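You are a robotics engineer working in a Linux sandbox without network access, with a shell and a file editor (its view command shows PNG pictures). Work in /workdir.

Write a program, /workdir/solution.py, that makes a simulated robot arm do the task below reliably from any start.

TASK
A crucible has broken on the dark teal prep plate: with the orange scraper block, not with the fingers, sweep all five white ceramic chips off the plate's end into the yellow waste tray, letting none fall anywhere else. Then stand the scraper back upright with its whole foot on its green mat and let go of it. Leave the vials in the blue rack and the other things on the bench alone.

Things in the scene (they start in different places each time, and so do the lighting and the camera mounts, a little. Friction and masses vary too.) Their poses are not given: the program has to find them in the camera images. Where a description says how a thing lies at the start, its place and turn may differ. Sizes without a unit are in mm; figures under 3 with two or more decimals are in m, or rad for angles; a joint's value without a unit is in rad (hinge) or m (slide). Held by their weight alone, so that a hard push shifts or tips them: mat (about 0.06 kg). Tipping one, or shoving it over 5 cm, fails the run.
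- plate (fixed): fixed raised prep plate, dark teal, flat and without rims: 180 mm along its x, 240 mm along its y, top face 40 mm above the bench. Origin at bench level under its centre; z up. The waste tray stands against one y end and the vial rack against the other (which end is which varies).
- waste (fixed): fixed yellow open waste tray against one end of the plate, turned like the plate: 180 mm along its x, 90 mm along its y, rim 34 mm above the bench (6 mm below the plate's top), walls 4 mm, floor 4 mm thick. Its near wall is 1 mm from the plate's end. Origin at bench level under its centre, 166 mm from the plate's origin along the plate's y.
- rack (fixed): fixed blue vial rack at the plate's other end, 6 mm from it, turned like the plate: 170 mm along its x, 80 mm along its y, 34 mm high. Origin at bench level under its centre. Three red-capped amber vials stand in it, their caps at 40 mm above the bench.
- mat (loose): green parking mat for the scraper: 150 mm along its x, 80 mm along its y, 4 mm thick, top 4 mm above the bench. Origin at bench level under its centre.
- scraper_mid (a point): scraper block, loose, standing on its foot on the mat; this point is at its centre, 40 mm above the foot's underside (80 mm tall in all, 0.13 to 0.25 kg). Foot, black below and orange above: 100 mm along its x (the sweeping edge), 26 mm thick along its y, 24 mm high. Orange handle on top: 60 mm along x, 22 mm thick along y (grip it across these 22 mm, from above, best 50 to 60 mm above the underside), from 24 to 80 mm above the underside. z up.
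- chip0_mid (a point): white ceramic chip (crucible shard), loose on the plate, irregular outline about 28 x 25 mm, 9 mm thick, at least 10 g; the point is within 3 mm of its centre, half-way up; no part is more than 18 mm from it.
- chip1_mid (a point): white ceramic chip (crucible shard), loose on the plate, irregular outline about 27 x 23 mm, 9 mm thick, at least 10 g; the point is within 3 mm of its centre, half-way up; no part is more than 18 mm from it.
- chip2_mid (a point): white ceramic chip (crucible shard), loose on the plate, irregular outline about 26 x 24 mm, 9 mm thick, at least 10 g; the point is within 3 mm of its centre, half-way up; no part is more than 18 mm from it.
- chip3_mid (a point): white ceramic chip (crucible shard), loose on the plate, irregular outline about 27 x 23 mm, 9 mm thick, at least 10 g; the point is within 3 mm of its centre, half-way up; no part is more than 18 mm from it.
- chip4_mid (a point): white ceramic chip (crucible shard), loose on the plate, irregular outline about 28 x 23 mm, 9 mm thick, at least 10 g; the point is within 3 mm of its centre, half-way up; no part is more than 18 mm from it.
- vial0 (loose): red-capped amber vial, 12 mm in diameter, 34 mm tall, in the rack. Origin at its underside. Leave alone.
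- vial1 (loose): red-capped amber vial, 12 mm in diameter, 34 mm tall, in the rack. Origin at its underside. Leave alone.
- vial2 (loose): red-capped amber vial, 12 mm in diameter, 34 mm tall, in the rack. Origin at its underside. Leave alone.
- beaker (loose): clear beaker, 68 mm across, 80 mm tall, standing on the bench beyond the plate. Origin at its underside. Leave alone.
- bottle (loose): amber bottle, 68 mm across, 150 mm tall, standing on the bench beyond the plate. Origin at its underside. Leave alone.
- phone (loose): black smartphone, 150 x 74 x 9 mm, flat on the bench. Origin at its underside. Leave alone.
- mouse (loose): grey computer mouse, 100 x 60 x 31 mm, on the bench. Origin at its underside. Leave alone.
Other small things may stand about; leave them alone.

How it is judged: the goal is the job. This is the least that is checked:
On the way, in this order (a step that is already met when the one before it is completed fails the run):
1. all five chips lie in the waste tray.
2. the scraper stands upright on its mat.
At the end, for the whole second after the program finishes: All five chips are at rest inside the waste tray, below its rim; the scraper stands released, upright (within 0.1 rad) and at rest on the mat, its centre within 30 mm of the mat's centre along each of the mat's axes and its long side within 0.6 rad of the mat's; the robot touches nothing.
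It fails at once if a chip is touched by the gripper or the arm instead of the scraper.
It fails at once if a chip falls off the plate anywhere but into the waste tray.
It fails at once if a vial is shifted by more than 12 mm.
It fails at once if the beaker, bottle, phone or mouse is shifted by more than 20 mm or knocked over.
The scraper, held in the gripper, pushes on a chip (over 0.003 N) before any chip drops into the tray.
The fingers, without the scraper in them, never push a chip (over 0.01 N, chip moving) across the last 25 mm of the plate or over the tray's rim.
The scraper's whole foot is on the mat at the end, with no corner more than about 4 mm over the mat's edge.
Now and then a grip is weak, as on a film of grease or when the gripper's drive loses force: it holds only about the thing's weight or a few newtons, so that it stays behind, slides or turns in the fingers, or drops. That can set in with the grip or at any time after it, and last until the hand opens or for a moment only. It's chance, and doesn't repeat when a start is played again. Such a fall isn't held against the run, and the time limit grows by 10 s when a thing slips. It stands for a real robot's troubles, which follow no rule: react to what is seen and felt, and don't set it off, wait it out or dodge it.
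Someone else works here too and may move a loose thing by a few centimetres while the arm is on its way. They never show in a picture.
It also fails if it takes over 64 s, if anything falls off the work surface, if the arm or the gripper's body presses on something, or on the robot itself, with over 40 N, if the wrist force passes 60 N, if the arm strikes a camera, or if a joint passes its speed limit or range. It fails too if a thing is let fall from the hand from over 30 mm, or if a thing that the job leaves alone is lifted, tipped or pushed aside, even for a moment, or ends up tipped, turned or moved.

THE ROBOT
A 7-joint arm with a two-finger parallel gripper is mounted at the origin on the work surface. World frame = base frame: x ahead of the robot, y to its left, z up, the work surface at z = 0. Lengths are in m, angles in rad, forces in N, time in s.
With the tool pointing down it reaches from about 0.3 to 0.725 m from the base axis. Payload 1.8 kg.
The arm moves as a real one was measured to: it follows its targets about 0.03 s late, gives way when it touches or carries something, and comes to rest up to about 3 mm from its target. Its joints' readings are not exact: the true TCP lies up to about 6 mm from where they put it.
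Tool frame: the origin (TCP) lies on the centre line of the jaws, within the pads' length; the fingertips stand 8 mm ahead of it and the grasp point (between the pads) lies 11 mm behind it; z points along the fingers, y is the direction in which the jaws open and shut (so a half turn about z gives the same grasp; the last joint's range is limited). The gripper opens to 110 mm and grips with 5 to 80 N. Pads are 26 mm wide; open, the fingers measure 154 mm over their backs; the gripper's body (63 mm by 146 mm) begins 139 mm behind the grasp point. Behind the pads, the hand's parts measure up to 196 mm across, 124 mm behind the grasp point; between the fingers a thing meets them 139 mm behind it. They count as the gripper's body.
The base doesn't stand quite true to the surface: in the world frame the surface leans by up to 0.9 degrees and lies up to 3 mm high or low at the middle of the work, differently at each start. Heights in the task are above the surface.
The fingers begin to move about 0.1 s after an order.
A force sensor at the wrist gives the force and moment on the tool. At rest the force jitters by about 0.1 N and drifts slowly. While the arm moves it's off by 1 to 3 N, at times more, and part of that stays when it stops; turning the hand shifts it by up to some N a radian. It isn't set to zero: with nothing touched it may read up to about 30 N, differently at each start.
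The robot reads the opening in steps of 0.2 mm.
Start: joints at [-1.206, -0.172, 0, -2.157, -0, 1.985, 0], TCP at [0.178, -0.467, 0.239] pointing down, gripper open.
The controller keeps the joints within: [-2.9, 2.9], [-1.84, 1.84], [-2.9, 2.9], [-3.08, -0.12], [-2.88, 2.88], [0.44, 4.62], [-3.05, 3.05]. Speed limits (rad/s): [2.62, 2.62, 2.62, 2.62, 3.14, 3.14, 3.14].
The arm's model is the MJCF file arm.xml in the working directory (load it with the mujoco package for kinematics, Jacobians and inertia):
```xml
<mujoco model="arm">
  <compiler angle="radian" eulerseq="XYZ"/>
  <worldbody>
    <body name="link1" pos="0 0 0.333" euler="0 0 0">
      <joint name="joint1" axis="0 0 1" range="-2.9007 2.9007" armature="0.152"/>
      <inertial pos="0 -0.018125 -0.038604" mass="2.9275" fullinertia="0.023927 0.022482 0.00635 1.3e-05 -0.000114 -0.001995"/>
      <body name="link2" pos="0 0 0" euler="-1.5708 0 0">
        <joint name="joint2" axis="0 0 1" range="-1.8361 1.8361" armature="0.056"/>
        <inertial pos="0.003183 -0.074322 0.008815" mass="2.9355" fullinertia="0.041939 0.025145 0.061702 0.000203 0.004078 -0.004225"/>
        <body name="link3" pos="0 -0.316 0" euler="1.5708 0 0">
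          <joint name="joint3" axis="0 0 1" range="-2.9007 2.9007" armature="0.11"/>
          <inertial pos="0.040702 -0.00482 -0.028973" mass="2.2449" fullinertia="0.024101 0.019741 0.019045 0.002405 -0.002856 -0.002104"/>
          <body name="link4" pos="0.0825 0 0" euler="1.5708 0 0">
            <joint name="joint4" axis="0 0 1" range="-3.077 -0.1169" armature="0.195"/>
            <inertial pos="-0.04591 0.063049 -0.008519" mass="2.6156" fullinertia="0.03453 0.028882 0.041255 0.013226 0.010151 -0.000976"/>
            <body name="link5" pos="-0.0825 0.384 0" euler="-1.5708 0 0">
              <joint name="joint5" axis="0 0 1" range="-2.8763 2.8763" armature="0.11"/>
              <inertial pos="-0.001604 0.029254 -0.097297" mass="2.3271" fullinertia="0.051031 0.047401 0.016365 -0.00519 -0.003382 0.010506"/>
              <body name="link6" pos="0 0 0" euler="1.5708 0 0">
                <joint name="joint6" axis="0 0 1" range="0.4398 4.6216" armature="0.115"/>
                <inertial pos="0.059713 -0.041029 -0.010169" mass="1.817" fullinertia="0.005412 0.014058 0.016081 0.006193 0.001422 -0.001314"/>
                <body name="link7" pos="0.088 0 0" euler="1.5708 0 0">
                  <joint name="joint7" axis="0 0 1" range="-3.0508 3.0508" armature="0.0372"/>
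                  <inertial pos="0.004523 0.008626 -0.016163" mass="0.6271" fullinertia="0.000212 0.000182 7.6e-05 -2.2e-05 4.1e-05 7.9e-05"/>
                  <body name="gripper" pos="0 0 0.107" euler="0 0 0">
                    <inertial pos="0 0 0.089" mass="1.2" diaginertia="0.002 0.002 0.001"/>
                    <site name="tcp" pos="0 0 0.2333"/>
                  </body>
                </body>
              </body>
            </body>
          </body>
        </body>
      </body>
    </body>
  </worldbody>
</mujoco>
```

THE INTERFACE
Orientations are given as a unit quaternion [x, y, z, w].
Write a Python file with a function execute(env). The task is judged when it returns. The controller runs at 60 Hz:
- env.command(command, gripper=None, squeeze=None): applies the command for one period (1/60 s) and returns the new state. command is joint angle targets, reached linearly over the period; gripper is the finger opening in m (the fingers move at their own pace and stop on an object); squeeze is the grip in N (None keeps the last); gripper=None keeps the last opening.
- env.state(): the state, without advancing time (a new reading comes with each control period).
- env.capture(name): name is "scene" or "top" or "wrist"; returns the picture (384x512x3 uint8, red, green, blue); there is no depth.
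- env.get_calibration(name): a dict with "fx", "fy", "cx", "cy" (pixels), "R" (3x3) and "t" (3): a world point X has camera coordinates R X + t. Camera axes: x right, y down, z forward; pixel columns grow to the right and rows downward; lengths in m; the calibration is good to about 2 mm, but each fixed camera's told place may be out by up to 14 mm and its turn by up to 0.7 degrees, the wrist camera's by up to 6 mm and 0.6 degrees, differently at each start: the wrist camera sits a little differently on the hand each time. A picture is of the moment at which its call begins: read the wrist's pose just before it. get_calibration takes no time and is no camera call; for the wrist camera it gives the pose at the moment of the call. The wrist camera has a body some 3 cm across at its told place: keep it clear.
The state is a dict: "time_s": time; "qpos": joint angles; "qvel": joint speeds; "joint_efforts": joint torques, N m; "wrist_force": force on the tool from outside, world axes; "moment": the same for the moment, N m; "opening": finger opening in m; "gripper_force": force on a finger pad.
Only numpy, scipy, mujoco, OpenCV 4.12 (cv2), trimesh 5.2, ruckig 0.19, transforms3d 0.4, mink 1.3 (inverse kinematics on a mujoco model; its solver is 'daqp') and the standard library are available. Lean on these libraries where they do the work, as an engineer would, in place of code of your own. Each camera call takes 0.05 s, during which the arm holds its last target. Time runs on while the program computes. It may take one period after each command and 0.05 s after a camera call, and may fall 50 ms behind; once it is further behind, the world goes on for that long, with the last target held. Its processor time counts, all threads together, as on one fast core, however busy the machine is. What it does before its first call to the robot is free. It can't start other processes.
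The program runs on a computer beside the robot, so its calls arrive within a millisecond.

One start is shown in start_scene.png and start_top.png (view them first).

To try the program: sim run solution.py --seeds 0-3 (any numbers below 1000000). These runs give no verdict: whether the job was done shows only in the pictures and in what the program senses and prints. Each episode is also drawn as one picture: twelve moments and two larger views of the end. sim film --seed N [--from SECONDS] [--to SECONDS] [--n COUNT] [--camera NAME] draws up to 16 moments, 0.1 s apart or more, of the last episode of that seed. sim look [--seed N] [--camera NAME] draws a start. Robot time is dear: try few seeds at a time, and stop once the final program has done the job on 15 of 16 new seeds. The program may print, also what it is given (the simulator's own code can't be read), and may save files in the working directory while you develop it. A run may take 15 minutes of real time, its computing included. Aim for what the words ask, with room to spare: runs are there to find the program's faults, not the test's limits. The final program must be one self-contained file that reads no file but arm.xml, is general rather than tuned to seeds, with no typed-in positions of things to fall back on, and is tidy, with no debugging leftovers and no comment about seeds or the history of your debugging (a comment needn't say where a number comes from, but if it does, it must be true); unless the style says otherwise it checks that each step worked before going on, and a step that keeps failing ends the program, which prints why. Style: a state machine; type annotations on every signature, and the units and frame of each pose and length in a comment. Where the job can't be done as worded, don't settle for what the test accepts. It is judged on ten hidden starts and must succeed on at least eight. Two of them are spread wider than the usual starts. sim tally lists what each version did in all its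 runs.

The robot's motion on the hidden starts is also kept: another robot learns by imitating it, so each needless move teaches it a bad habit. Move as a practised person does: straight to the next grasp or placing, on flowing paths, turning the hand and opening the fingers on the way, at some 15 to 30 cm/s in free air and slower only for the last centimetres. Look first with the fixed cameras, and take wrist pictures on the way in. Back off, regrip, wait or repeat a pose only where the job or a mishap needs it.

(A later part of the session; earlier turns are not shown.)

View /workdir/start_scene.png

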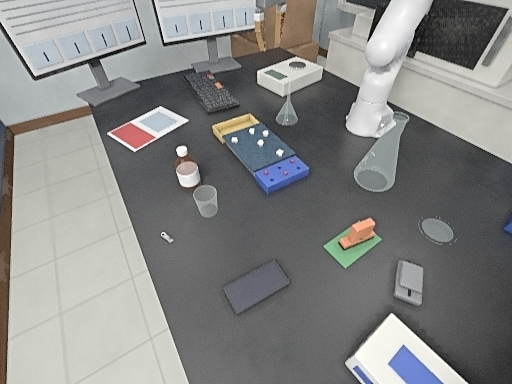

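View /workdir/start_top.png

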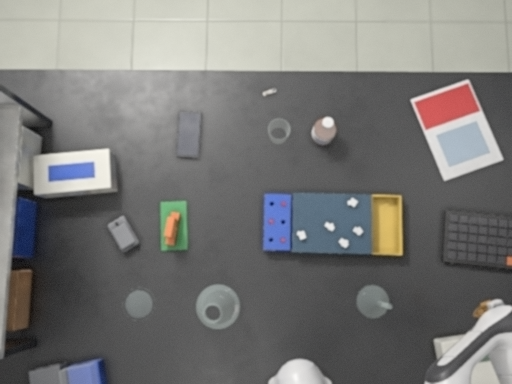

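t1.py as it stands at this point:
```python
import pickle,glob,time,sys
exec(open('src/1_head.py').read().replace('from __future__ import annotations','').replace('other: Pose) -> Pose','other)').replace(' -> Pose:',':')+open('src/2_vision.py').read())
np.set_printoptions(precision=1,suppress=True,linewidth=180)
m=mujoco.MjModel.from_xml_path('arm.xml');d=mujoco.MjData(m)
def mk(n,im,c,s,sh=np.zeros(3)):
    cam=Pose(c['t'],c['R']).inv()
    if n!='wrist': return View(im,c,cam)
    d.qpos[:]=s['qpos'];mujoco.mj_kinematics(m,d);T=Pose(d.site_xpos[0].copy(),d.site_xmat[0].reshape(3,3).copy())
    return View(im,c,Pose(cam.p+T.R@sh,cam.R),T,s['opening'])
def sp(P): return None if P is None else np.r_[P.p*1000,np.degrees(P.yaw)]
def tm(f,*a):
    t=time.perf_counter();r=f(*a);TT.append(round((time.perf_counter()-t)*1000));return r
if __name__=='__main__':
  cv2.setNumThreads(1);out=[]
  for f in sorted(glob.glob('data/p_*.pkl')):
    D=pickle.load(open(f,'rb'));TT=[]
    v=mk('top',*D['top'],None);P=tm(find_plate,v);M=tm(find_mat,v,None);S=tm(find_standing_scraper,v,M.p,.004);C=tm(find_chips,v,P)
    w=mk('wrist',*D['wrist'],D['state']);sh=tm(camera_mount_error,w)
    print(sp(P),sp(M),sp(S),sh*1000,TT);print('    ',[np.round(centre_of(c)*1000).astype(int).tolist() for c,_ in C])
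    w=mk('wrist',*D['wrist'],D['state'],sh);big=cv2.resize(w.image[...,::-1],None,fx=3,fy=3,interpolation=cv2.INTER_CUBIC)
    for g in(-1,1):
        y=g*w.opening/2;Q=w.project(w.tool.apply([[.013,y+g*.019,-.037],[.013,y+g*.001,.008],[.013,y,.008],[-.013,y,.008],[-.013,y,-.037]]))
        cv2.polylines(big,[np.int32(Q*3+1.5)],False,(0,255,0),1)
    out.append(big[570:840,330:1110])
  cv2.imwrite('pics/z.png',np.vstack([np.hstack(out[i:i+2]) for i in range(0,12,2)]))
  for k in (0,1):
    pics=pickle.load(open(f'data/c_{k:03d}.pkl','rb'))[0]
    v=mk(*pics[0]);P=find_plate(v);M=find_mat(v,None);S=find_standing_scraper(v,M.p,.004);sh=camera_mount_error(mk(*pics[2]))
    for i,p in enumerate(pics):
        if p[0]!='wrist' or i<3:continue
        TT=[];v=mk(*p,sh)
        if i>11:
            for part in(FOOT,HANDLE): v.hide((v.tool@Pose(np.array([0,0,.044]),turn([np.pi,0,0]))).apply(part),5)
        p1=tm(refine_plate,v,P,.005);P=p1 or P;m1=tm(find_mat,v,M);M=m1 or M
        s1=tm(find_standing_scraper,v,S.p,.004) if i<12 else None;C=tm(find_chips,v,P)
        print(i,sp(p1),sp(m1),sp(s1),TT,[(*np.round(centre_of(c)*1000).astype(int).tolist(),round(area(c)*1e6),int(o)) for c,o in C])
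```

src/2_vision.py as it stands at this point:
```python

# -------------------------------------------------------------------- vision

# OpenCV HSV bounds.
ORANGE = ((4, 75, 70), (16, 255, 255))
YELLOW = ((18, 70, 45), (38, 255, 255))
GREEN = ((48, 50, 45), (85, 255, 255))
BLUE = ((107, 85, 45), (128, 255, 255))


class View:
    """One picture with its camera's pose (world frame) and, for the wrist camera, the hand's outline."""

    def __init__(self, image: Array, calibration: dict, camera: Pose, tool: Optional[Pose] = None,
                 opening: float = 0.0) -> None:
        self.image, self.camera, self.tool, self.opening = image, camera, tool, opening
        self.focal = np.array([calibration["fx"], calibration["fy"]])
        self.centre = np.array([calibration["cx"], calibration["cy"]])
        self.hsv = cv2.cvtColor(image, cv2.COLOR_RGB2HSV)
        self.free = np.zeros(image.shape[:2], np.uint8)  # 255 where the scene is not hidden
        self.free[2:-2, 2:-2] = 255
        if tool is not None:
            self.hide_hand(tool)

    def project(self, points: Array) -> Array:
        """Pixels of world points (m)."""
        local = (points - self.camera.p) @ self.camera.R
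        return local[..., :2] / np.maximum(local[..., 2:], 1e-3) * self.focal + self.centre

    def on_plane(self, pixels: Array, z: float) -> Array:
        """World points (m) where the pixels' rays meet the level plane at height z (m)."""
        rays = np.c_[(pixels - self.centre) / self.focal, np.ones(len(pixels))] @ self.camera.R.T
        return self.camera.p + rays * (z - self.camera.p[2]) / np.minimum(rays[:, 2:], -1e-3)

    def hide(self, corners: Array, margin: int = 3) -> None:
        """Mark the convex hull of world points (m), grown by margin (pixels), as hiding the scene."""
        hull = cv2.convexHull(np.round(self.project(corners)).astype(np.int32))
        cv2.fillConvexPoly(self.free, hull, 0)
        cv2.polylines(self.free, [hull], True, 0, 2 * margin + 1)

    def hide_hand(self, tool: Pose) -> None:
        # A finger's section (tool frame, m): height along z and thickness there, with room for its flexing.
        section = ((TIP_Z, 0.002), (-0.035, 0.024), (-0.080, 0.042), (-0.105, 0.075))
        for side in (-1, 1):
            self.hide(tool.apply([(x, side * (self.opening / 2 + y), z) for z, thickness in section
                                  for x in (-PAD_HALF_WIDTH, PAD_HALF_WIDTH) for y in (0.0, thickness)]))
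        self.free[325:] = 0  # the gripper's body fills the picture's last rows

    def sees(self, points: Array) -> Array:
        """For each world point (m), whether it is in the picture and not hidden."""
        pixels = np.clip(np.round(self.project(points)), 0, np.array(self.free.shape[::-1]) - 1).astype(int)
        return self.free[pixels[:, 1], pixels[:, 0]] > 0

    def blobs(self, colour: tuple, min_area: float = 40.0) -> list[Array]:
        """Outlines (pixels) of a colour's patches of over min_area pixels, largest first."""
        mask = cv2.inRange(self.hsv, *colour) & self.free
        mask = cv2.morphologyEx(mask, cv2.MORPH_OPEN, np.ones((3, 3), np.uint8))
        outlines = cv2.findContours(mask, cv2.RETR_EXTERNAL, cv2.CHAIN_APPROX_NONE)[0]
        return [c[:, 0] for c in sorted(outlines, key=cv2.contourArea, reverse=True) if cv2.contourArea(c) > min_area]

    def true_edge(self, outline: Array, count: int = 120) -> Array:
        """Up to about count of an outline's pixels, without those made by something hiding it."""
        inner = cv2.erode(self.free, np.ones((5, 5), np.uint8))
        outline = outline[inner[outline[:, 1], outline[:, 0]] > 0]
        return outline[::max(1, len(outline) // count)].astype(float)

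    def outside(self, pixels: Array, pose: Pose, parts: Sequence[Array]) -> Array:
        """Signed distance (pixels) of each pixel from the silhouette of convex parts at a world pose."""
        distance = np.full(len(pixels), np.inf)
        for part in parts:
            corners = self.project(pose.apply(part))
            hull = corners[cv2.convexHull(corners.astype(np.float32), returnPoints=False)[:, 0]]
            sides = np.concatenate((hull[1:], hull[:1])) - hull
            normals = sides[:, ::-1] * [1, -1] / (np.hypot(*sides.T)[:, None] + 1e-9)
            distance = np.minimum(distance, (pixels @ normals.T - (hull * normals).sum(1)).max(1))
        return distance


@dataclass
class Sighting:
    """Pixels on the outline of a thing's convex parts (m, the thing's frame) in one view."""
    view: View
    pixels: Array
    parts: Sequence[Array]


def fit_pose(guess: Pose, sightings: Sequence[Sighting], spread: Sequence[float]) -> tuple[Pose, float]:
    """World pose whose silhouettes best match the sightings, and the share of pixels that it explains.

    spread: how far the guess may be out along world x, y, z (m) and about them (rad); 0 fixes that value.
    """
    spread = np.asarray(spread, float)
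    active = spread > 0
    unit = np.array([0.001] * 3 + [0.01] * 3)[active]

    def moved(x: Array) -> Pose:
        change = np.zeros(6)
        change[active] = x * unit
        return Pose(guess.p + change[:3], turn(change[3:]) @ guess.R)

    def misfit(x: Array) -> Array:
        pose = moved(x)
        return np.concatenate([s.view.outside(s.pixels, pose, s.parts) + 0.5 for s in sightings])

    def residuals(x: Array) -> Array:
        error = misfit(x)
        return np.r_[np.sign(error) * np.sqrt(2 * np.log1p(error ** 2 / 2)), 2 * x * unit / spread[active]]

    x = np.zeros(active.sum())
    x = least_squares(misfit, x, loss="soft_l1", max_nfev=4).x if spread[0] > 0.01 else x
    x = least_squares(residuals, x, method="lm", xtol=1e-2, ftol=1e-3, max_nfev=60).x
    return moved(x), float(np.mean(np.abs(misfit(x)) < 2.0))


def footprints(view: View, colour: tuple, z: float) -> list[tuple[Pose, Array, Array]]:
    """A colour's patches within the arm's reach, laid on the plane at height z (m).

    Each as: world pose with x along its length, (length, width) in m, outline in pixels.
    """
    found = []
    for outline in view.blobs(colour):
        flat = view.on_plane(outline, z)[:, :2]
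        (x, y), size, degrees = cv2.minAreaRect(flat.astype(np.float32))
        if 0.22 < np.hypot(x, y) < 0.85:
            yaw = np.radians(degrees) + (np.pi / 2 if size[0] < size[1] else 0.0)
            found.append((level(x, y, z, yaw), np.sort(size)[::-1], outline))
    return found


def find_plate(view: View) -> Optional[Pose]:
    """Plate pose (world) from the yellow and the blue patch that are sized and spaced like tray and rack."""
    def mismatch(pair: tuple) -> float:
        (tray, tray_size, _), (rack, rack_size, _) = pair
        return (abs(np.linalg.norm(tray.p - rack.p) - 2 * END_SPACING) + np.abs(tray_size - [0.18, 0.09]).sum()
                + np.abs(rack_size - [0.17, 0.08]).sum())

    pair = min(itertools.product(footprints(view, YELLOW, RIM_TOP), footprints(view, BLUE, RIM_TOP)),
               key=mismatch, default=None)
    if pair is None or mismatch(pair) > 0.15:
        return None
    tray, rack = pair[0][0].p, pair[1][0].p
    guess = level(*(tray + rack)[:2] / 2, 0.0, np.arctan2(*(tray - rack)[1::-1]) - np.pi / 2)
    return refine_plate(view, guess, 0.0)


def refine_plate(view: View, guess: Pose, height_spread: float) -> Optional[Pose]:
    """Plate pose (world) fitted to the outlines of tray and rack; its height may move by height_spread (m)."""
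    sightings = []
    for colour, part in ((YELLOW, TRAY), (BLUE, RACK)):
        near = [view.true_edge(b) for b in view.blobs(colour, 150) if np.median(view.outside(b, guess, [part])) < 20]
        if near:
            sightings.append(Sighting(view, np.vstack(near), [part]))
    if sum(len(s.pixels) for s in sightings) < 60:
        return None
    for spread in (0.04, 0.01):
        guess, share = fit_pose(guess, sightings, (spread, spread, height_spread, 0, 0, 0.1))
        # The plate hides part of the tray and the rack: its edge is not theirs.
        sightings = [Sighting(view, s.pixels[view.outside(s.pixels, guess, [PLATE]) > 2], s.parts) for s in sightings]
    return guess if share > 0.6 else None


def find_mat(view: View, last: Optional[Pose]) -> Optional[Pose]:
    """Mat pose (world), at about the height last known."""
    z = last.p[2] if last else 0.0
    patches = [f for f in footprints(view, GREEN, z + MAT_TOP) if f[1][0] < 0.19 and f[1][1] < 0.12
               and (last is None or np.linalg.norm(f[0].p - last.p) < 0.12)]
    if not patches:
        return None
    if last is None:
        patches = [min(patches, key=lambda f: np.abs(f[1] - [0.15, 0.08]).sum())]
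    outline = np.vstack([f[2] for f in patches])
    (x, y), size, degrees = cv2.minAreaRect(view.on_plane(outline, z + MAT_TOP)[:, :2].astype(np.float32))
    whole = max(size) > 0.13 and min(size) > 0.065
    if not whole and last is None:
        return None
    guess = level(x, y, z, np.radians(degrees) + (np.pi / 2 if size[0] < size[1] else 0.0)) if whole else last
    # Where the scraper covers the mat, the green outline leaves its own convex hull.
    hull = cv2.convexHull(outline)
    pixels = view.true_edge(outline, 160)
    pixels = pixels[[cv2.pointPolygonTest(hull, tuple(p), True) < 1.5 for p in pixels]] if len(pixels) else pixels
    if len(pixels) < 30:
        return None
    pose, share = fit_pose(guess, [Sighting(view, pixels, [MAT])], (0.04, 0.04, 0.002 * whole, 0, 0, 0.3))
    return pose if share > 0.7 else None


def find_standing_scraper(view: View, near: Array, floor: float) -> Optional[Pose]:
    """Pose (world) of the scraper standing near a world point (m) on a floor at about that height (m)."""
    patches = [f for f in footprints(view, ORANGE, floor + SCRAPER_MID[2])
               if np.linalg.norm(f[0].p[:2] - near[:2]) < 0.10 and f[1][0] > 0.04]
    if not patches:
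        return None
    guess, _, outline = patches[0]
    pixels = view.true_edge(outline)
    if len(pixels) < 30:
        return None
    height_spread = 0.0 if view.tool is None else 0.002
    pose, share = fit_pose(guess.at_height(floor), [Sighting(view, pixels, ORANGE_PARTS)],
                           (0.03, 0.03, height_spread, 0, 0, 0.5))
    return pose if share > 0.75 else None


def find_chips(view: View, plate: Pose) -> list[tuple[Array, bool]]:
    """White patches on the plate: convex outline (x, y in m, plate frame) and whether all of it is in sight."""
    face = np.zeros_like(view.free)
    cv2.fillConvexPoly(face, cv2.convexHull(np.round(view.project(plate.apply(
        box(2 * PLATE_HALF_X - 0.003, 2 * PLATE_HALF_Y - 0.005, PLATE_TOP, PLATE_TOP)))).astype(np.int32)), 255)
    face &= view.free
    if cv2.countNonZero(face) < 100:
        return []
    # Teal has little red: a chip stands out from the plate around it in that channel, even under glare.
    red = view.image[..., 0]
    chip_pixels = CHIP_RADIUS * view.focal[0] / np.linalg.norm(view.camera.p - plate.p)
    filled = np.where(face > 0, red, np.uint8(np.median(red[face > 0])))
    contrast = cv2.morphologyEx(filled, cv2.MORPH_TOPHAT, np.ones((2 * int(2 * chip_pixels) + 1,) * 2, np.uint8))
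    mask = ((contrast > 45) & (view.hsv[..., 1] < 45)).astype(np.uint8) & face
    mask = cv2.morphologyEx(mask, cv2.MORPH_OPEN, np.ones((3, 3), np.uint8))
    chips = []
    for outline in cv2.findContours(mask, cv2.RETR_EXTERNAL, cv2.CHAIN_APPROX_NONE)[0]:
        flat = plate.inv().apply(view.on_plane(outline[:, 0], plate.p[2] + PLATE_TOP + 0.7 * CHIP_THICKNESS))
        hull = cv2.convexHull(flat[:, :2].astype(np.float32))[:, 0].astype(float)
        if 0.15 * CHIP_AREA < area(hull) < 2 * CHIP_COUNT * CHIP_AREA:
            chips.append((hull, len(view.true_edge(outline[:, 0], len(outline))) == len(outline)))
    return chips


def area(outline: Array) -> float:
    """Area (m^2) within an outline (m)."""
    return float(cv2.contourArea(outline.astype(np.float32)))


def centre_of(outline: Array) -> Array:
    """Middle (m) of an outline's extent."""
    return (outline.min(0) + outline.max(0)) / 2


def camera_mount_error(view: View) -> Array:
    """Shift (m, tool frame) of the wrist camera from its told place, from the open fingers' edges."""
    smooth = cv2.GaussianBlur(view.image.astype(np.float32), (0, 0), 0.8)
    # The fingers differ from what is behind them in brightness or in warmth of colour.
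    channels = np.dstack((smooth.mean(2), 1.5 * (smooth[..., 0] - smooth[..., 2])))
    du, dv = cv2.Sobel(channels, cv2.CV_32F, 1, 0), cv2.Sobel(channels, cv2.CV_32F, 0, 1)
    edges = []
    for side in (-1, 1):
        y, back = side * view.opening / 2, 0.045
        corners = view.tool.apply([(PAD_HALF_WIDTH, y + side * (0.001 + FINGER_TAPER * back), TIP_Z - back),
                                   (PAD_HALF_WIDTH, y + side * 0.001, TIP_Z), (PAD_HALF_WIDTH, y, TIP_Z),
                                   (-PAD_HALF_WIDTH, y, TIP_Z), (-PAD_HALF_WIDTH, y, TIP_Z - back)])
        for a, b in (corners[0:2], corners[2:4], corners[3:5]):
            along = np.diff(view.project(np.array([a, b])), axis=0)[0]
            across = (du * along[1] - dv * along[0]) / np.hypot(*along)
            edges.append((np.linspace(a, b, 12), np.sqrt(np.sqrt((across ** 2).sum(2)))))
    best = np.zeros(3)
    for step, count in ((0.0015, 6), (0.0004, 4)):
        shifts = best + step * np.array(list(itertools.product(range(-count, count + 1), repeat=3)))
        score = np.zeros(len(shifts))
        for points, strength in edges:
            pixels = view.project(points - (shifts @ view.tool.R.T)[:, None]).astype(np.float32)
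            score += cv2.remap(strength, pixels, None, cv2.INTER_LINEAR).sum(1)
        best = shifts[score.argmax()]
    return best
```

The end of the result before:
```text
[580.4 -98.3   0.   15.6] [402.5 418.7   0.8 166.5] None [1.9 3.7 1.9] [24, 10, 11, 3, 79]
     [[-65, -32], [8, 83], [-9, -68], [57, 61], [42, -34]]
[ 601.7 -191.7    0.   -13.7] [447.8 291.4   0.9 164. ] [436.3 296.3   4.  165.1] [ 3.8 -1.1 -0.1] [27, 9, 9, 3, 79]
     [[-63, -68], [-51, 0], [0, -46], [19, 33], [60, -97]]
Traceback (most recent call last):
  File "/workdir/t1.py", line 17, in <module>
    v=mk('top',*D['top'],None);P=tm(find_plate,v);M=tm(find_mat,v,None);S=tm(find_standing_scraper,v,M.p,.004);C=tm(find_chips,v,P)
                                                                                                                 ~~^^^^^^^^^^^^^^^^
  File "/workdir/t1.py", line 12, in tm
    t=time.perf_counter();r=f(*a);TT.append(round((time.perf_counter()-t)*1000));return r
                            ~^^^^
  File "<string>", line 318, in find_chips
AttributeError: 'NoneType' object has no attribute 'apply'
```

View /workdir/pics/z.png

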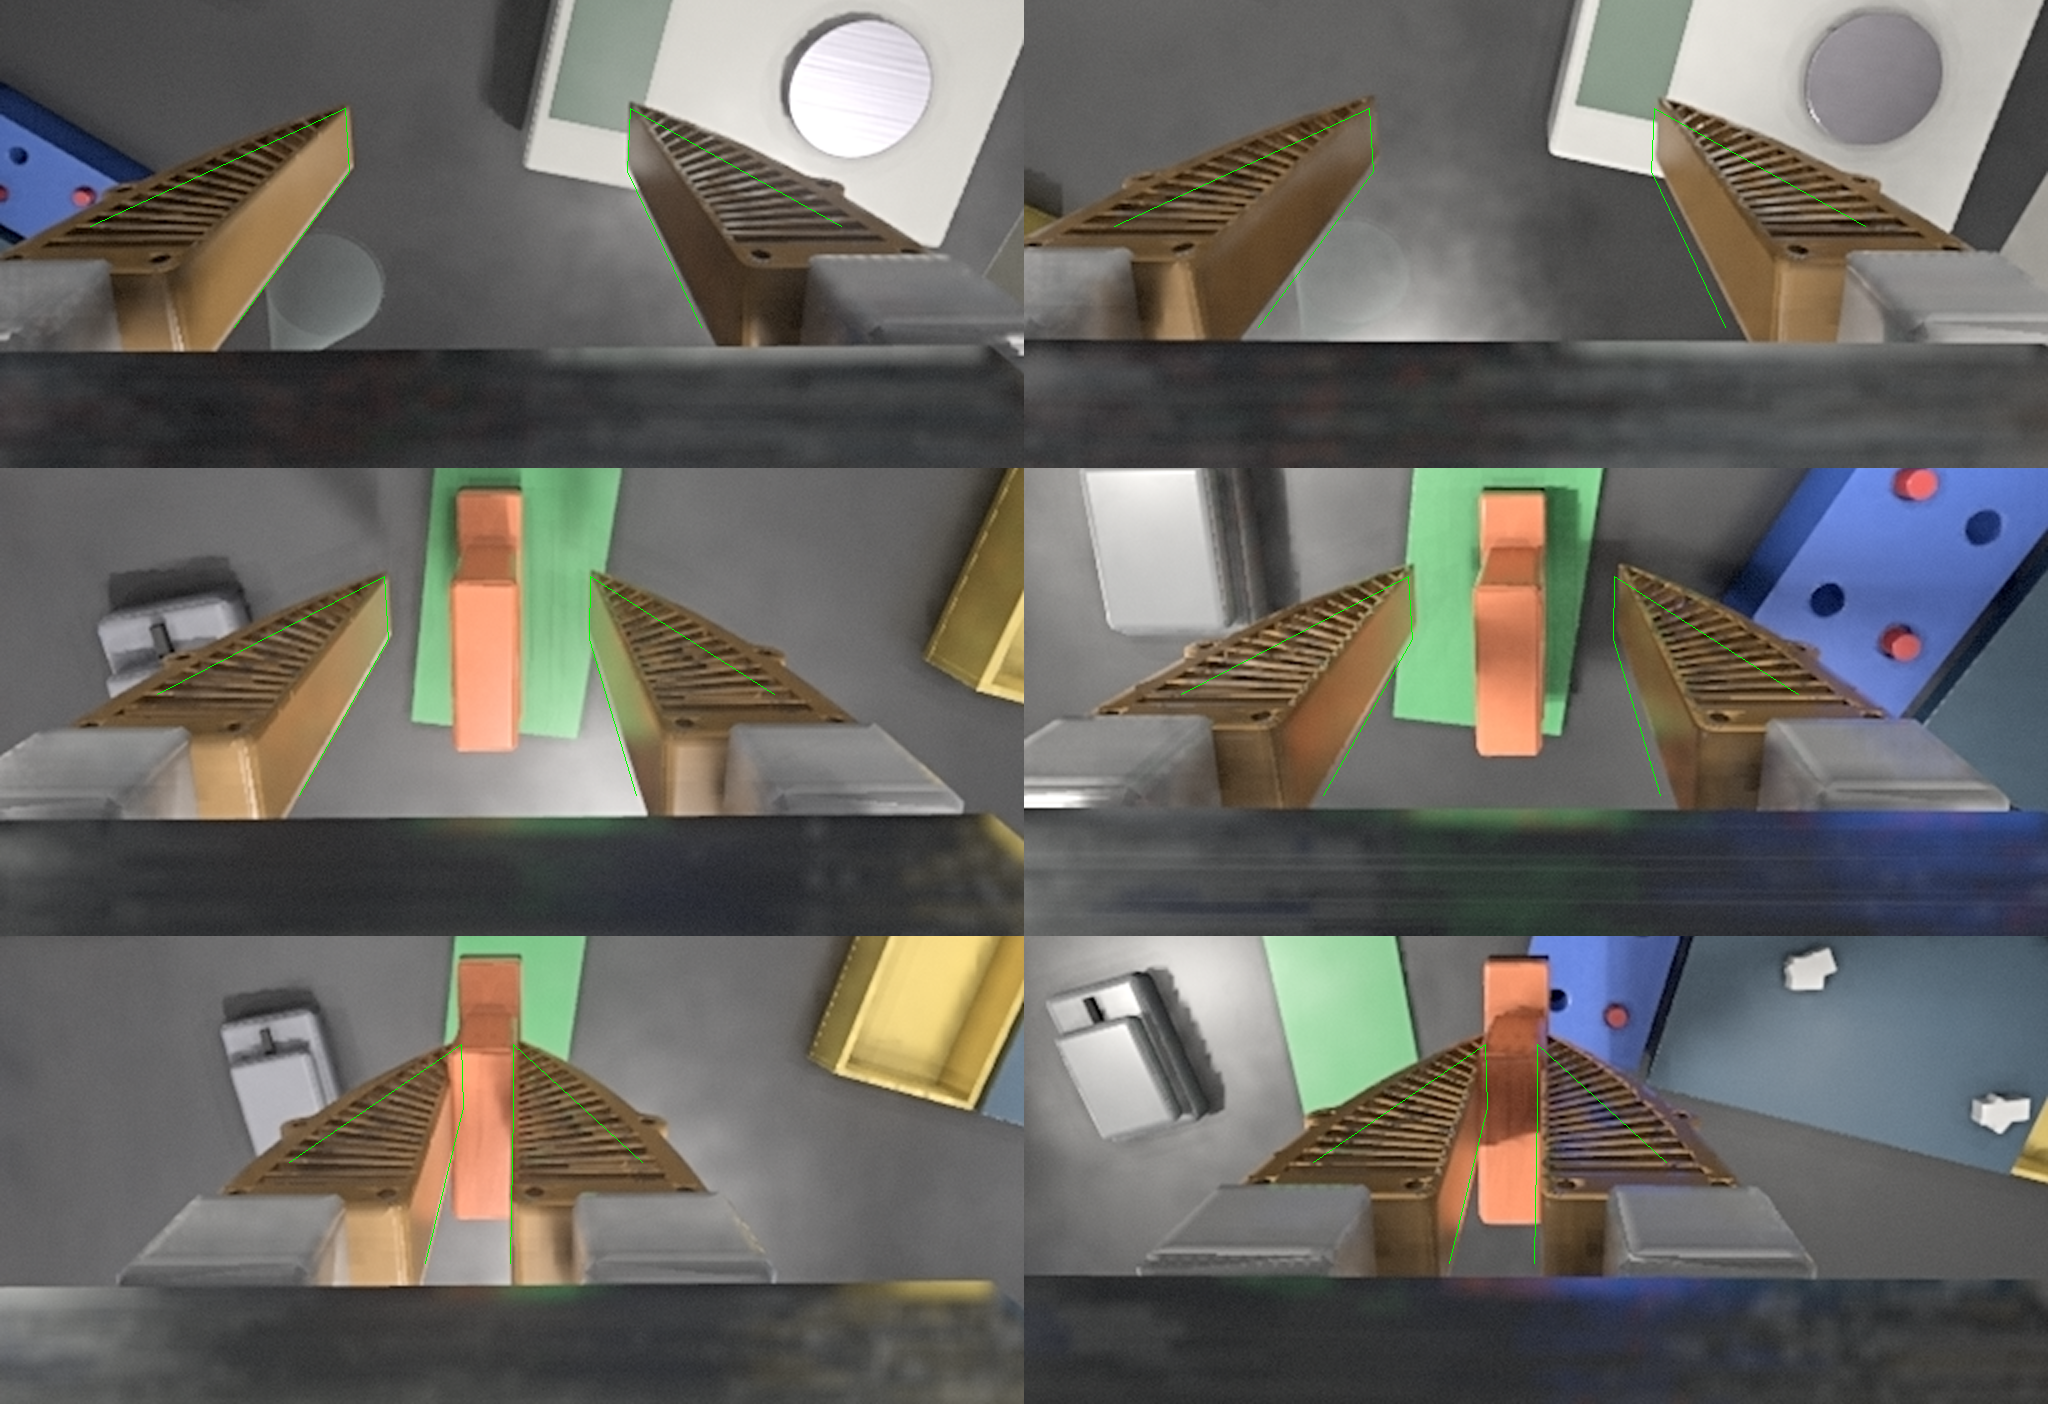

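```bash
cd /workdir; python - <<'E'
import re
s=open('src/2_vision.py').read()
s=s.replace("s.view.outside(s.pixels, pose, s.parts) + 0.5 for","s.view.outside(s.pixels, pose, s.parts) - s.view.bleed for")
s=s.replace("        self.hsv = cv2","        self.bleed = 0.8 if tool is None else 0.0  # pixels by which a colour's outline lies outside the true edge\n        self.hsv = cv2")
s=s.replace("0.002 * whole, 0, 0, 0.3","0.0, 0, 0, 0.3")
open('src/2_vision.py','w').write(s)
s=open('t1.py').read()
s=s.replace("if __name__","_fp=fit_pose\ndef fit_pose(g,ss,sp_):\n    P,sh=_fp(g,ss,sp_)\n    if sh<2: TT.append([round(sh,2)]+[round(float(np.median(s.view.outside(s.pixels,P,s.parts))),1) for s in ss])\n    return P,sh\nTT=[]\nif __name__")
open('t1.py','w').write(s)
E
python t1.py
```

```text
[580.3 -98.1   0.   15.5] [404.1 418.6   0.  166.5] None [1.9 3.7 1.9] [[0.99, 1.0, 0.6], [1.0, 1.3, 1.0], 11, [1.0, 0.9], 5, [0.51, 0.1], 9, 2, 59]
     [[-65, -32], [8, 83], [-8, -68], [57, 61], [42, -34]]
[ 602.3 -197.3    0.   -14.3] [448.5 291.4   0.  164.3] None [ 3.8 -1.1 -0.1] [[0.99, 1.4, 0.7], [1.0, 1.8, 1.3], 11, [1.0, 0.8], 4, [0.51, -1.2], 8, 2, 59]
     [[-64, -64], [-53, 5], [-2, -40], [17, 38], [59, -92]]
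[608.9 -73.3   0.    3.1] [515.1 350.5   0.  161.7] None [-0.7  0.   2.9] [[1.0, 1.3, 1.0], [1.0, 1.6, 1.3], 10, [1.0, 1.0], 4, [0.56, -0.5], 8, 1, 58]
     [[-44, 85], [-44, -48], [-6, 23], [31, 87], [62, -15]]
[ 542.  -100.     0.   -17.1] [473.1 400.5   0.    6.7] None [ 2.6 -1.5  2.3] [[1.0, 1.5, 0.6], [1.0, 1.8, 1.1], 9, [1.0, 0.7], 4, [0.53, -1.0], 8, 1, 57]
     [[-27, -65], [-21, -1], [-29, 56], [27, 47], [68, -72]]
[514.2 -84.3   0.  -14.7] [517.4 332.    0.  173.2] None [-1.8 -0.4 -4.6] [[1.0, 1.1, 0.4], [1.0, 1.3, 0.8], 10, [1.0, 1.0], 4, [0.55, 0.3], 8, 1, 59]
     [[-50, -39], [-18, -90], [-53, 69], [19, -7], [29, 72]]
[594.8  15.    0.  172. ] [517.4 332.2   0.   14.2] None [-5.6 -1.1  0.4] [[1.0, 0.6, 0.9], [1.0, 1.3, 0.9], 11, [1.0, 1.0], 4, [0.57, -0.9], 6, 2, 57]
     [[52, 86], [1, -56], [-59, 78], [-55, 3], [-61, -56]]
[607.1   6.4   0.  175.8] [389.5 341.8   0.  166.1] None [ 0.1 -2.3  5.9] [[0.93, 1.0, 0.8], [1.0, 1.8, 1.2], 11, [1.0, 1.0], 4, [0.58, 0.3], 6, 1, 58]
     [[61, 74], [68, -79], [51, -8], [-21, 88], [-25, -24]]
[640.1 -48.2   0.   -9. ] [590.1 345.7   0.    5.9] None [0.  1.1 3. ] [[0.98, 0.7, 1.1], [1.0, 1.4, 1.3], 11, [1.0, 0.9], 4, [0.58, 0.0], 7, 2, 73]
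     [[-34, 91], [11, -84], [1, 0], [57, -25], [60, 92]]
[ 476.8 -154.8    0.   -12.4] [371.6 343.    0.  173.8] None [ 2.6  3.4 -2.9] [[1.0, 1.3, 0.6], [1.0, 1.7, 1.1], 14, [0.99, 0.1], 6, [0.64, -0.3], 10, 2, 57]
     [[-63, -38], [-55, 37], [28, -98], [10, -10], [66, -24]]
[ 528.3  -65.9    0.  -170.7] [593.6 326.5   0.   16.5] None [-1.5 -3.   3.4] [[0.83, 1.1, 0.5], [1.0, 1.4, 0.8], 11, [1.0, 1.0], 4, [0.56, -0.7], 8, 1, 57]
     [[58, -23], [17, -77], [42, 61], [-35, 11], [-56, -43]]
[ 542.5 -120.3    0.  -170.4] [379.9 287.4   0.    4.3] None [0.8 1.5 2.2] [[0.82, 0.8, 1.0], [1.0, 1.7, 1.2], 12, [1.0, 1.5], 4, [0.56, -0.0], 7, 2, 57]
     [[42, -90], [19, -7], [8, 85], [-58, -86], [-48, 46]]
[ 587.4 -129.9    0.   164. ] [441.1 359.5   0.   14.9] None [ 4.1 -2.6 -2.2] [[0.9, 0.7, 1.2], [1.0, 1.7, 1.4], 11, [1.0, 1.3], 5, [0.58, -0.6], 9, 2, 59]
     [[64, 61], [38, -95], [16, -39], [-17, 52], [-40, -79]]
Traceback (most recent call last):
  File "/workdir/t1.py", line 41, in <module>
    s1=tm(find_standing_scraper,v,S.p,.004) if i<12 else None;C=tm(find_chips,v,P)
                                  ^^^
AttributeError: 'NoneType' object has no attribute 'p'
```

```bash
cd /workdir; python - <<'E'
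s=open('src/2_vision.py').read()
s=s.replace("0.8 if tool is None","1.3 if tool is None")
s=s.replace("""    pixels = view.true_edge(outline)
    if len(pixels) < 30:
        return None
    height_spread = 0.0 if view.tool is None else 0.002
    pose, share = fit_pose(guess.at_height(floor), [Sighting(view, pixels, ORANGE_PARTS)],
                           (0.03, 0.03, height_spread, 0, 0, 0.5))
""","""    if view.tool is None:
        return guess.at_height(floor)  # too few pixels for a closer fit
    pixels = view.true_edge(outline)
    if len(pixels) < 30:
        return None
    pose, share = fit_pose(guess.at_height(floor), [Sighting(view, pixels, ORANGE_PARTS)], (0.03, 0.03, 0.002, 0, 0, 0.5))
""")
open('src/2_vision.py','w').write(s)
E
python t1.py
```

View /workdir/pics/z.png

```text
[580.3 -98.2   0.   15.5] [404.5 418.5   0.  166.5] [417.4 414.6   4.  169.6] [1.9 3.7 1.9] [[0.92, 0.9, 0.6], [0.98, 1.4, 0.9], 16, [0.99, 0.9], 5, 1, 2, 76]
     [[-65, -32], [8, 83], [-8, -68], [57, 61], [42, -34]]
[ 602.3 -197.4    0.   -14.3] [448.5 291.4   0.  164.3] [436.9 294.6   4.  164.1] [ 3.8 -1.1 -0.1] [[0.94, 1.4, 0.7], [1.0, 1.8, 1.3], 15, [1.0, 0.8], 6, 1, 2, 70]
     [[-64, -64], [-53, 5], [-2, -40], [17, 38], [59, -92]]
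[609.  -73.5   0.    3. ] [515.1 350.5   0.  161.7] [517.6 345.4   4.  165. ] [-0.7  0.   2.9] [[0.93, 1.4, 1.0], [1.0, 1.6, 1.3], 10, [1.0, 1.0], 4, 1, 2, 58]
     [[-45, 85], [-44, -48], [-6, 23], [31, 87], [62, -14]]
[ 541.9 -100.1    0.   -17.1] [473.  400.4   0.    6.6] [475.2 396.9   4.   14.3] [ 2.6 -1.5  2.3] [[0.96, 1.5, 0.6], [1.0, 1.8, 1.1], 9, [0.99, 0.7], 4, 1, 1, 59]
     [[-27, -64], [-21, 0], [-29, 56], [27, 47], [68, -72]]
[514.1 -84.3   0.  -14.7] [517.5 332.5   0.  173.3] [506.6 343.5   4.    1.6] [-1.8 -0.4 -4.6] [[0.97, 1.1, 0.4], [0.99, 1.3, 0.8], 11, [1.0, 1.0], 4, 1, 2, 62]
     [[-50, -39], [-18, -90], [-53, 69], [19, -7], [29, 72]]
[594.9  15.1   0.  172. ] [517.5 332.2   0.   14.2] [508.6 316.7   4.   22.5] [-5.6 -1.1  0.4] [[0.87, 0.9, 1.1], [1.0, 1.3, 0.9], 11, [1.0, 1.0], 5, 1, 2, 59]
     [[52, 86], [1, -56], [-59, 78], [-55, 3], [-61, -56]]
[607.2   6.5   0.  175.8] [389.5 341.8   0.  166.1] [389.8 344.4   4.  165.1] [ 0.1 -2.3  5.9] [[0.83, 1.3, 1.0], [1.0, 1.8, 1.2], 12, [1.0, 1.0], 5, 1, 2, 61]
     [[61, 74], [68, -79], [51, -8], [-21, 88], [-24, -24]]
[640.1 -48.2   0.   -8.9] [590.2 345.7   0.    5.9] [587.8 347.1   4.  176.6] [0.  1.1 3. ] [[0.91, 1.0, 1.2], [1.0, 1.4, 1.3], 12, [0.99, 0.9], 5, 1, 2, 62]
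     [[-34, 91], [11, -84], [1, 0], [57, -25], [60, 92]]
[ 476.7 -154.9    0.   -12.4] [371.4 341.7   0.  174.6] [372.9 329.6   4.    2.3] [ 2.6  3.4 -2.9] [[0.92, 1.3, 0.6], [1.0, 1.7, 1.1], 11, [0.85, 0.3], 5, 1, 2, 61]
     [[-63, -38], [-55, 37], [28, -98], [10, -10], [66, -24]]
[ 528.4  -65.8    0.  -170.7] [593.6 326.5   0.   16.5] [579.1 315.8   4.   17.6] [-1.5 -3.   3.4] [[0.83, 1.2, 0.6], [1.0, 1.5, 0.8], 12, [0.99, 1.0], 5, 1, 1, 62]
     [[58, -24], [17, -77], [42, 61], [-35, 12], [-55, -43]]
[ 542.6 -120.     0.  -170.3] [379.9 287.5   0.    4.4] [377.5 283.8   4.   14.5] [0.8 1.5 2.2] [[0.82, 1.2, 1.2], [0.99, 1.8, 1.2], 12, [1.0, 1.5], 5, 1, 2, 60]
     [[42, -90], [19, -7], [8, 85], [-58, -86], [-48, 47]]
[ 587.7 -129.6    0.   164.1] [441.2 359.5   0.   14.8] [451.9 353.4   4.   15.7] [ 4.1 -2.6 -2.2] [[0.83, 1.2, 1.4], [1.0, 1.8, 1.4], 11, [1.0, 1.3], 5, 1, 2, 59]
     [[64, 61], [38, -94], [16, -38], [-16, 52], [-40, -79]]
3 [529.1 -84.9   9.7 -13.2] None None [[0.55, -13.3, -0.2], [0.97, 0.0, -0.4], 17, 0, 0, 2] [(-53, 71, 551, 1), (-49, -36, 508, 1), (33, 74, 589, 1), (-16, -87, 539, 1), (21, -5, 557, 1)]
4 [531.3 -83.    9.9 -13.8] [518.7 345.7   0.  174.5] None [[0.66, -0.2, -0.8], [0.95, 0.2, -0.2], 11, [1.0, 0.0], 6, 0, 2] [(-55, 69, 487, 1), (-50, -37, 461, 1), (-16, -88, 512, 1), (20, -5, 524, 1), (30, 73, 526, 1)]
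5 [530.6 -80.3  16.1 -13.5] [528.5 341.6   0.  174.8] [518.3 355.1   1.8   1.3] [[0.76, -1.6, -0.4], [0.98, -0.2, -0.1], 15, [0.78, 0.6], 5, [0.97, -0.3], 8, 2] [(-48, -33, 458, 1), (-53, 72, 476, 1), (-16, -81, 551, 1), (20, -1, 529, 1), (31, 76, 498, 1)]
6 [530.2 -76.4  11.1 -13.8] [528.2 339.3   0.  174.7] [517.6 352.1   0.2   0.3] [[0.96, 0.3], [0.96, 0.0], 8, [0.91, 0.5], 5, [0.98, -0.8], 7, 2] [(-53, 71, 521, 1), (31, 76, 556, 1)]
7 [531.5 -74.   10.4 -13.3] [527.1 339.3   0.  174.4] [517.4 349.3   0.6   1.2] [[0.98, 0.5], [0.99, 0.1], 7, [1.0, 0.8], 4, [0.96, -0.9], 8, 1] [(-60, 82, 79, 0)]
8 [531.7 -74.9   8.8 -13.3] [527.4 339.    0.  174.2] [516.8 348.8  -0.8  -0. ] [[0.89, 0.2], [0.95, 0.1], 8, [0.99, 0.9], 4, [0.86, -0.9], 8, 1] []
9 [529.7 -78.2   3.7 -13.8] [528.  338.4   0.  174.4] [517.9 348.4  -3.1   1. ] [[0.94, -0.0], [0.93, 0.0], 8, [1.0, 1.0], 4, [0.88, -1.0], 7, 0] []
10 [528.  -77.8   4.  -14.4] [527.9 338.4   0.  174.3] [517.5 347.9  -2.4   1.1] [[0.94, 0.0], [0.94, 0.0], 7, [1.0, 0.9], 5, [0.95, -0.9], 7, 0] []
11 [529.2 -81.    4.  -14.3] [528.4 338.1   0.  174.1] [516.9 346.7  -0.5   1.3] [[1.0, -0.0], [1.0, -0.0], 7, [0.91, 0.4], 5, [0.9, -1.2], 7, 0] []
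12 [529.9 -78.2   7.1 -14.4] [528.6 337.3   0.  174.7] None [[0.99, -0.0], [0.99, 0.0], 7, [1.0, 0.9], 5, 0] []
13 [531.6 -74.8  10.8 -14.3] [528.5 336.6   0.  175. ] None [[0.96, 0.1], [0.96, 0.1], 8, [0.88, 0.2], 5, 0] []
14 [533.2 -74.7   9.1 -13.1] [528.1 337.5   0.  175.2] None [[0.91, 0.2], [0.96, 0.1], 8, [0.92, 0.2], 5, 1] []
15 [527.4 -83.3  21.5 -14. ] [528.8 343.3   0.  174.3] None [[0.71, -1.5, -0.3], [0.97, -0.1, -6.4], 19, [0.84, 1.4], 5, 2] [(-43, -27, 439, 1), (-48, 75, 445, 1), (-11, -74, 566, 1), (24, 4, 503, 1), (33, 79, 471, 1)]
16 [530.6 -83.7  13.4 -14. ] None None [[0.69, -0.5, -0.4], [0.95, 0.1, -0.0], 20, 1, 3] [(-53, 67, 521, 1), (21, -7, 510, 1), (31, 71, 560, 1)]
17 [532.6 -82.8  22.7 -14.7] None None [[0.77, -0.2, -0.3], [0.85, 0.2, -0.5], 29, 1, 2] [(-53, 57, 504, 1), (-38, -43, 93, 0), (-13, -88, 164, 0), (21, -14, 489, 1), (29, 62, 532, 1)]
18 [533.1 -83.9  17.7 -15. ] None None [[0.86, -0.0, -0.1], [0.99, nan, -0.3], 14, 0, 2] [(-55, 59, 555, 0), (-8, -88, 82, 0), (20, -12, 517, 1), (29, 64, 553, 1)]
19 [532.4 -84.8  14.1 -14.8] None None [[0.99, 0.0], [0.99, 0.0], 7, 0, 2] [(-55, 63, 537, 0), (20, -10, 534, 1), (29, 66, 608, 0)]
20 [531.9 -83.2   4.  -13.9] [528.8 343.1   0.  174. ] None [[0.79, -0.2, -0.1], [0.88, -0.2, nan], 20, [1.0, 0.0], 4, 2] [(43, 91, 468, 0)]
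21 [531.7 -82.8   5.9 -13.9] [529.  344.1   0.  172.2] None [[0.57, -0.5, -16.5], [0.72, -0.3, 0.0], 11, [0.88, 0.5], 6, 1] [(43, 91, 476, 0)]
24 [532.8 -76.3   8.8 -13.1] [528.3 339.6   0.  174.1] None [[0.94, 0.4], [0.96, 0.1], 8, [0.96, 0.9], 6, 1] []
25 [532.7 -75.8   8.3 -13.2] [528.  337.5   0.  175.3] None [[0.97, 0.2], [0.98, 0.1], 8, [0.92, 0.2], 5, 1] []
26 [532.5 -74.1  12.3 -14.2] [528.6 337.6   0.  174.7] None [[0.98, 0.1], [0.98, 0.1], 7, [1.0, 1.0], 4, 0] []
3 [603.   18.7   5.1 171.6] None None [[0.71, 0.0, -14.1], [0.81, 0.1, -12.4], 14, 1, 0, 3] [(2, -53, 494, 1), (52, 92, 491, 1), (-59, -54, 545, 1), (-54, 5, 559, 1), (-60, 81, 557, 1)]
4 [602.1  23.   -0.5 172.4] [516.5 339.6   0.   12.4] None [[0.51, -0.5, -5.5], [0.75, 0.0, -1.3], 14, [0.72, -0.2], 6, [0.52, -0.2], 11, 2] [(51, 91, 524, 1), (0, -52, 495, 1), (-56, 5, 524, 1), (-60, 81, 545, 1), (-61, -53, 521, 1)]
5 [600.5  23.8  -3.4 172.5] [516.8 338.6   0.   15.5] None [[0.64, -4.2, 0.5], [0.98, 0.5, 1.0], 16, [0.93, -0.1], 8, [0.58, -1.2], 9, 2] [(51, 89, 553, 1), (0, -52, 504, 1), (-60, 80, 608, 1), (-56, 5, 590, 1), (-62, -52, 552, 1)]
6 [599.   23.    3.3 172.8] [519.  338.5   0.   15.2] None [[0.75, -13.4, 0.5], [1.0, nan, 0.0], 11, [1.0, 0.2], 5, [0.69, -1.4], 9, 2] [(52, 79, 600, 1), (0, -57, 524, 1), (-54, -2, 611, 1), (-60, -58, 591, 1)]
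7 [598.2  25.6   1.9 172.7] [517.9 338.8   0.   14.8] None [[0.88, 0.5], [1.0, 0.0], 8, [0.98, 1.0], 6, [0.64, -1.6], 12, 2] [(0, -56, 536, 1), (-60, -56, 620, 1)]
8 [598.5  24.9   0.8 172.8] [517.9 338.5   0.   15.2] None [[0.9, 0.4], [1.0, 0.1], 7, [1.0, 1.0], 4, [0.66, -1.7], 11, 2] [(0, -56, 557, 1), (-58, -62, 226, 0)]
9 [598.2  23.7  -1.2 172.4] [518.6 337.5   0.   15.1] [510.8 326.   -4.6  21.2] [[0.89, 0.2], [1.0, 0.0], 8, [0.98, 0.8], 5, [0.76, -1.2], 13, 2] [(6, -64, 100, 0)]
10 [598.5  23.6  -1.3 172.6] [518.5 337.6   0.   15.2] None [[0.89, 0.3], [1.0, 0.0], 11, [0.99, 0.9], 7, [0.74, -1.2], 13, 2] [(6, -64, 127, 0)]
11 [597.1  23.8   0.2 172.6] [518.6 337.1   0.   15. ] None [[0.89, -0.0], [0.88, -0.0], 10, [0.94, 0.5], 6, [0.7, -1.2], 10, 2] []
12 [597.8  23.3  -0.6 172.7] [519.  336.9   0.   14.1] None [[0.97, 0.0], [0.96, 0.1], 8, [1.0, 0.6], 5, 1] []
13 [598.6  23.1  -2.2 172.5] [519.2 337.5   0.   14.3] None [[0.86, 0.1], [0.88, 0.1], 8, [1.0, 0.8], 4, 1] []
14 [599.9  24.6   0.1 173.1] [519.1 338.6   0.   14.3] None [[0.91, 0.2], [0.94, 0.0], 7, [1.0, 0.9], 4, 1] [(1, -56, 560, 1), (-55, -64, 113, 0)]
15 [600.3  24.1   4.2 172.9] [517.8 335.6   0.   17. ] None [[0.8, -8.3, 0.0], [0.99, -0.0, 0.0], 10, [0.95, -0.2], 5, 2] [(51, 80, 596, 1), (0, -56, 479, 1), (-55, 0, 523, 1), (-61, -56, 571, 1)]
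16 [601.2  22.9  -2.1 172.6] None None [[0.66, -10.8, -0.2], [0.96, 0.1, -0.1], 12, 1, 2] [(51, 88, 569, 1), (1, -52, 477, 1), (-55, 4, 526, 1), (-60, 79, 585, 1), (-62, -53, 525, 1)]
17 [601.2  23.9  -5.2 172.5] None None [[0.78, -2.8, -0.2], [0.98, 0.2, -0.2], 15, 0, 2] [(52, 91, 566, 1), (2, -51, 488, 1), (-55, 6, 537, 1), (-61, 82, 577, 1), (-61, -51, 546, 1)]
18 [603.6  16.2   8.8 174. ] None None [[0.83, -0.1, -0.1], [0.8, 0.2, -0.2], 19, 0, 2] [(52, 73, 550, 1), (0, -60, 442, 0), (-52, -4, 491, 1), (-55, 68, 522, 1), (-60, -59, 502, 1)]
19 [606.   20.3  -3.6 174.4] None None [[0.82, -0.0, -0.2], [0.92, nan, -0.3], 19, 0, 2] [(60, 85, 608, 1), (4, -54, 471, 0), (-50, 5, 530, 1), (-52, 81, 582, 1), (-58, -52, 541, 1)]
20 [602.3  20.   -1.2 172.4] None None [[0.84, -0.1], [0.81, -0.1], 8, 0, 2] [(45, -55, 3972, 0), (-57, -6, 1000, 1), (-61, 81, 532, 1), (-62, -55, 539, 0)]
21 [603.6  22.1   7.4 172.2] None None [[0.65, -0.3, -19.4], [0.93, 0.1, -26.1], 12, 0, 2] [(54, -83, 2046, 0), (-60, 84, 507, 1), (-40, -98, 628, 1), (-59, -3, 1117, 1), (-63, -53, 778, 1)]
24 [599.7  24.3   1.1 173. ] [519.2 338.6   0.   14.3] None [[0.86, 0.4], [1.0, 0.0], 8, [1.0, 0.2], 5, 1] [(-60, -56, 617, 0)]
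25 [600.   24.7   0.1 173.1] [519.  338.6   0.   14.4] None [[0.92, 0.2], [0.96, 0.1], 9, [1.0, 0.9], 4, 1] []
26 [598.8  23.   -2.1 172.6] [519.1 337.3   0.   14.2] None [[0.8, 0.2], [0.89, 0.1], 8, [1.0, 0.8], 5, 1] []
numpy/_core/fromnumeric.py:3860: RuntimeWarning: Mean of empty slice.
  return _methods._mean(a, axis=axis, dtype=dtype,
numpy/_core/_methods.py:144: RuntimeWarning: invalid value encountered in scalar divide
  ret = ret.dtype.type(ret / rcount)
```

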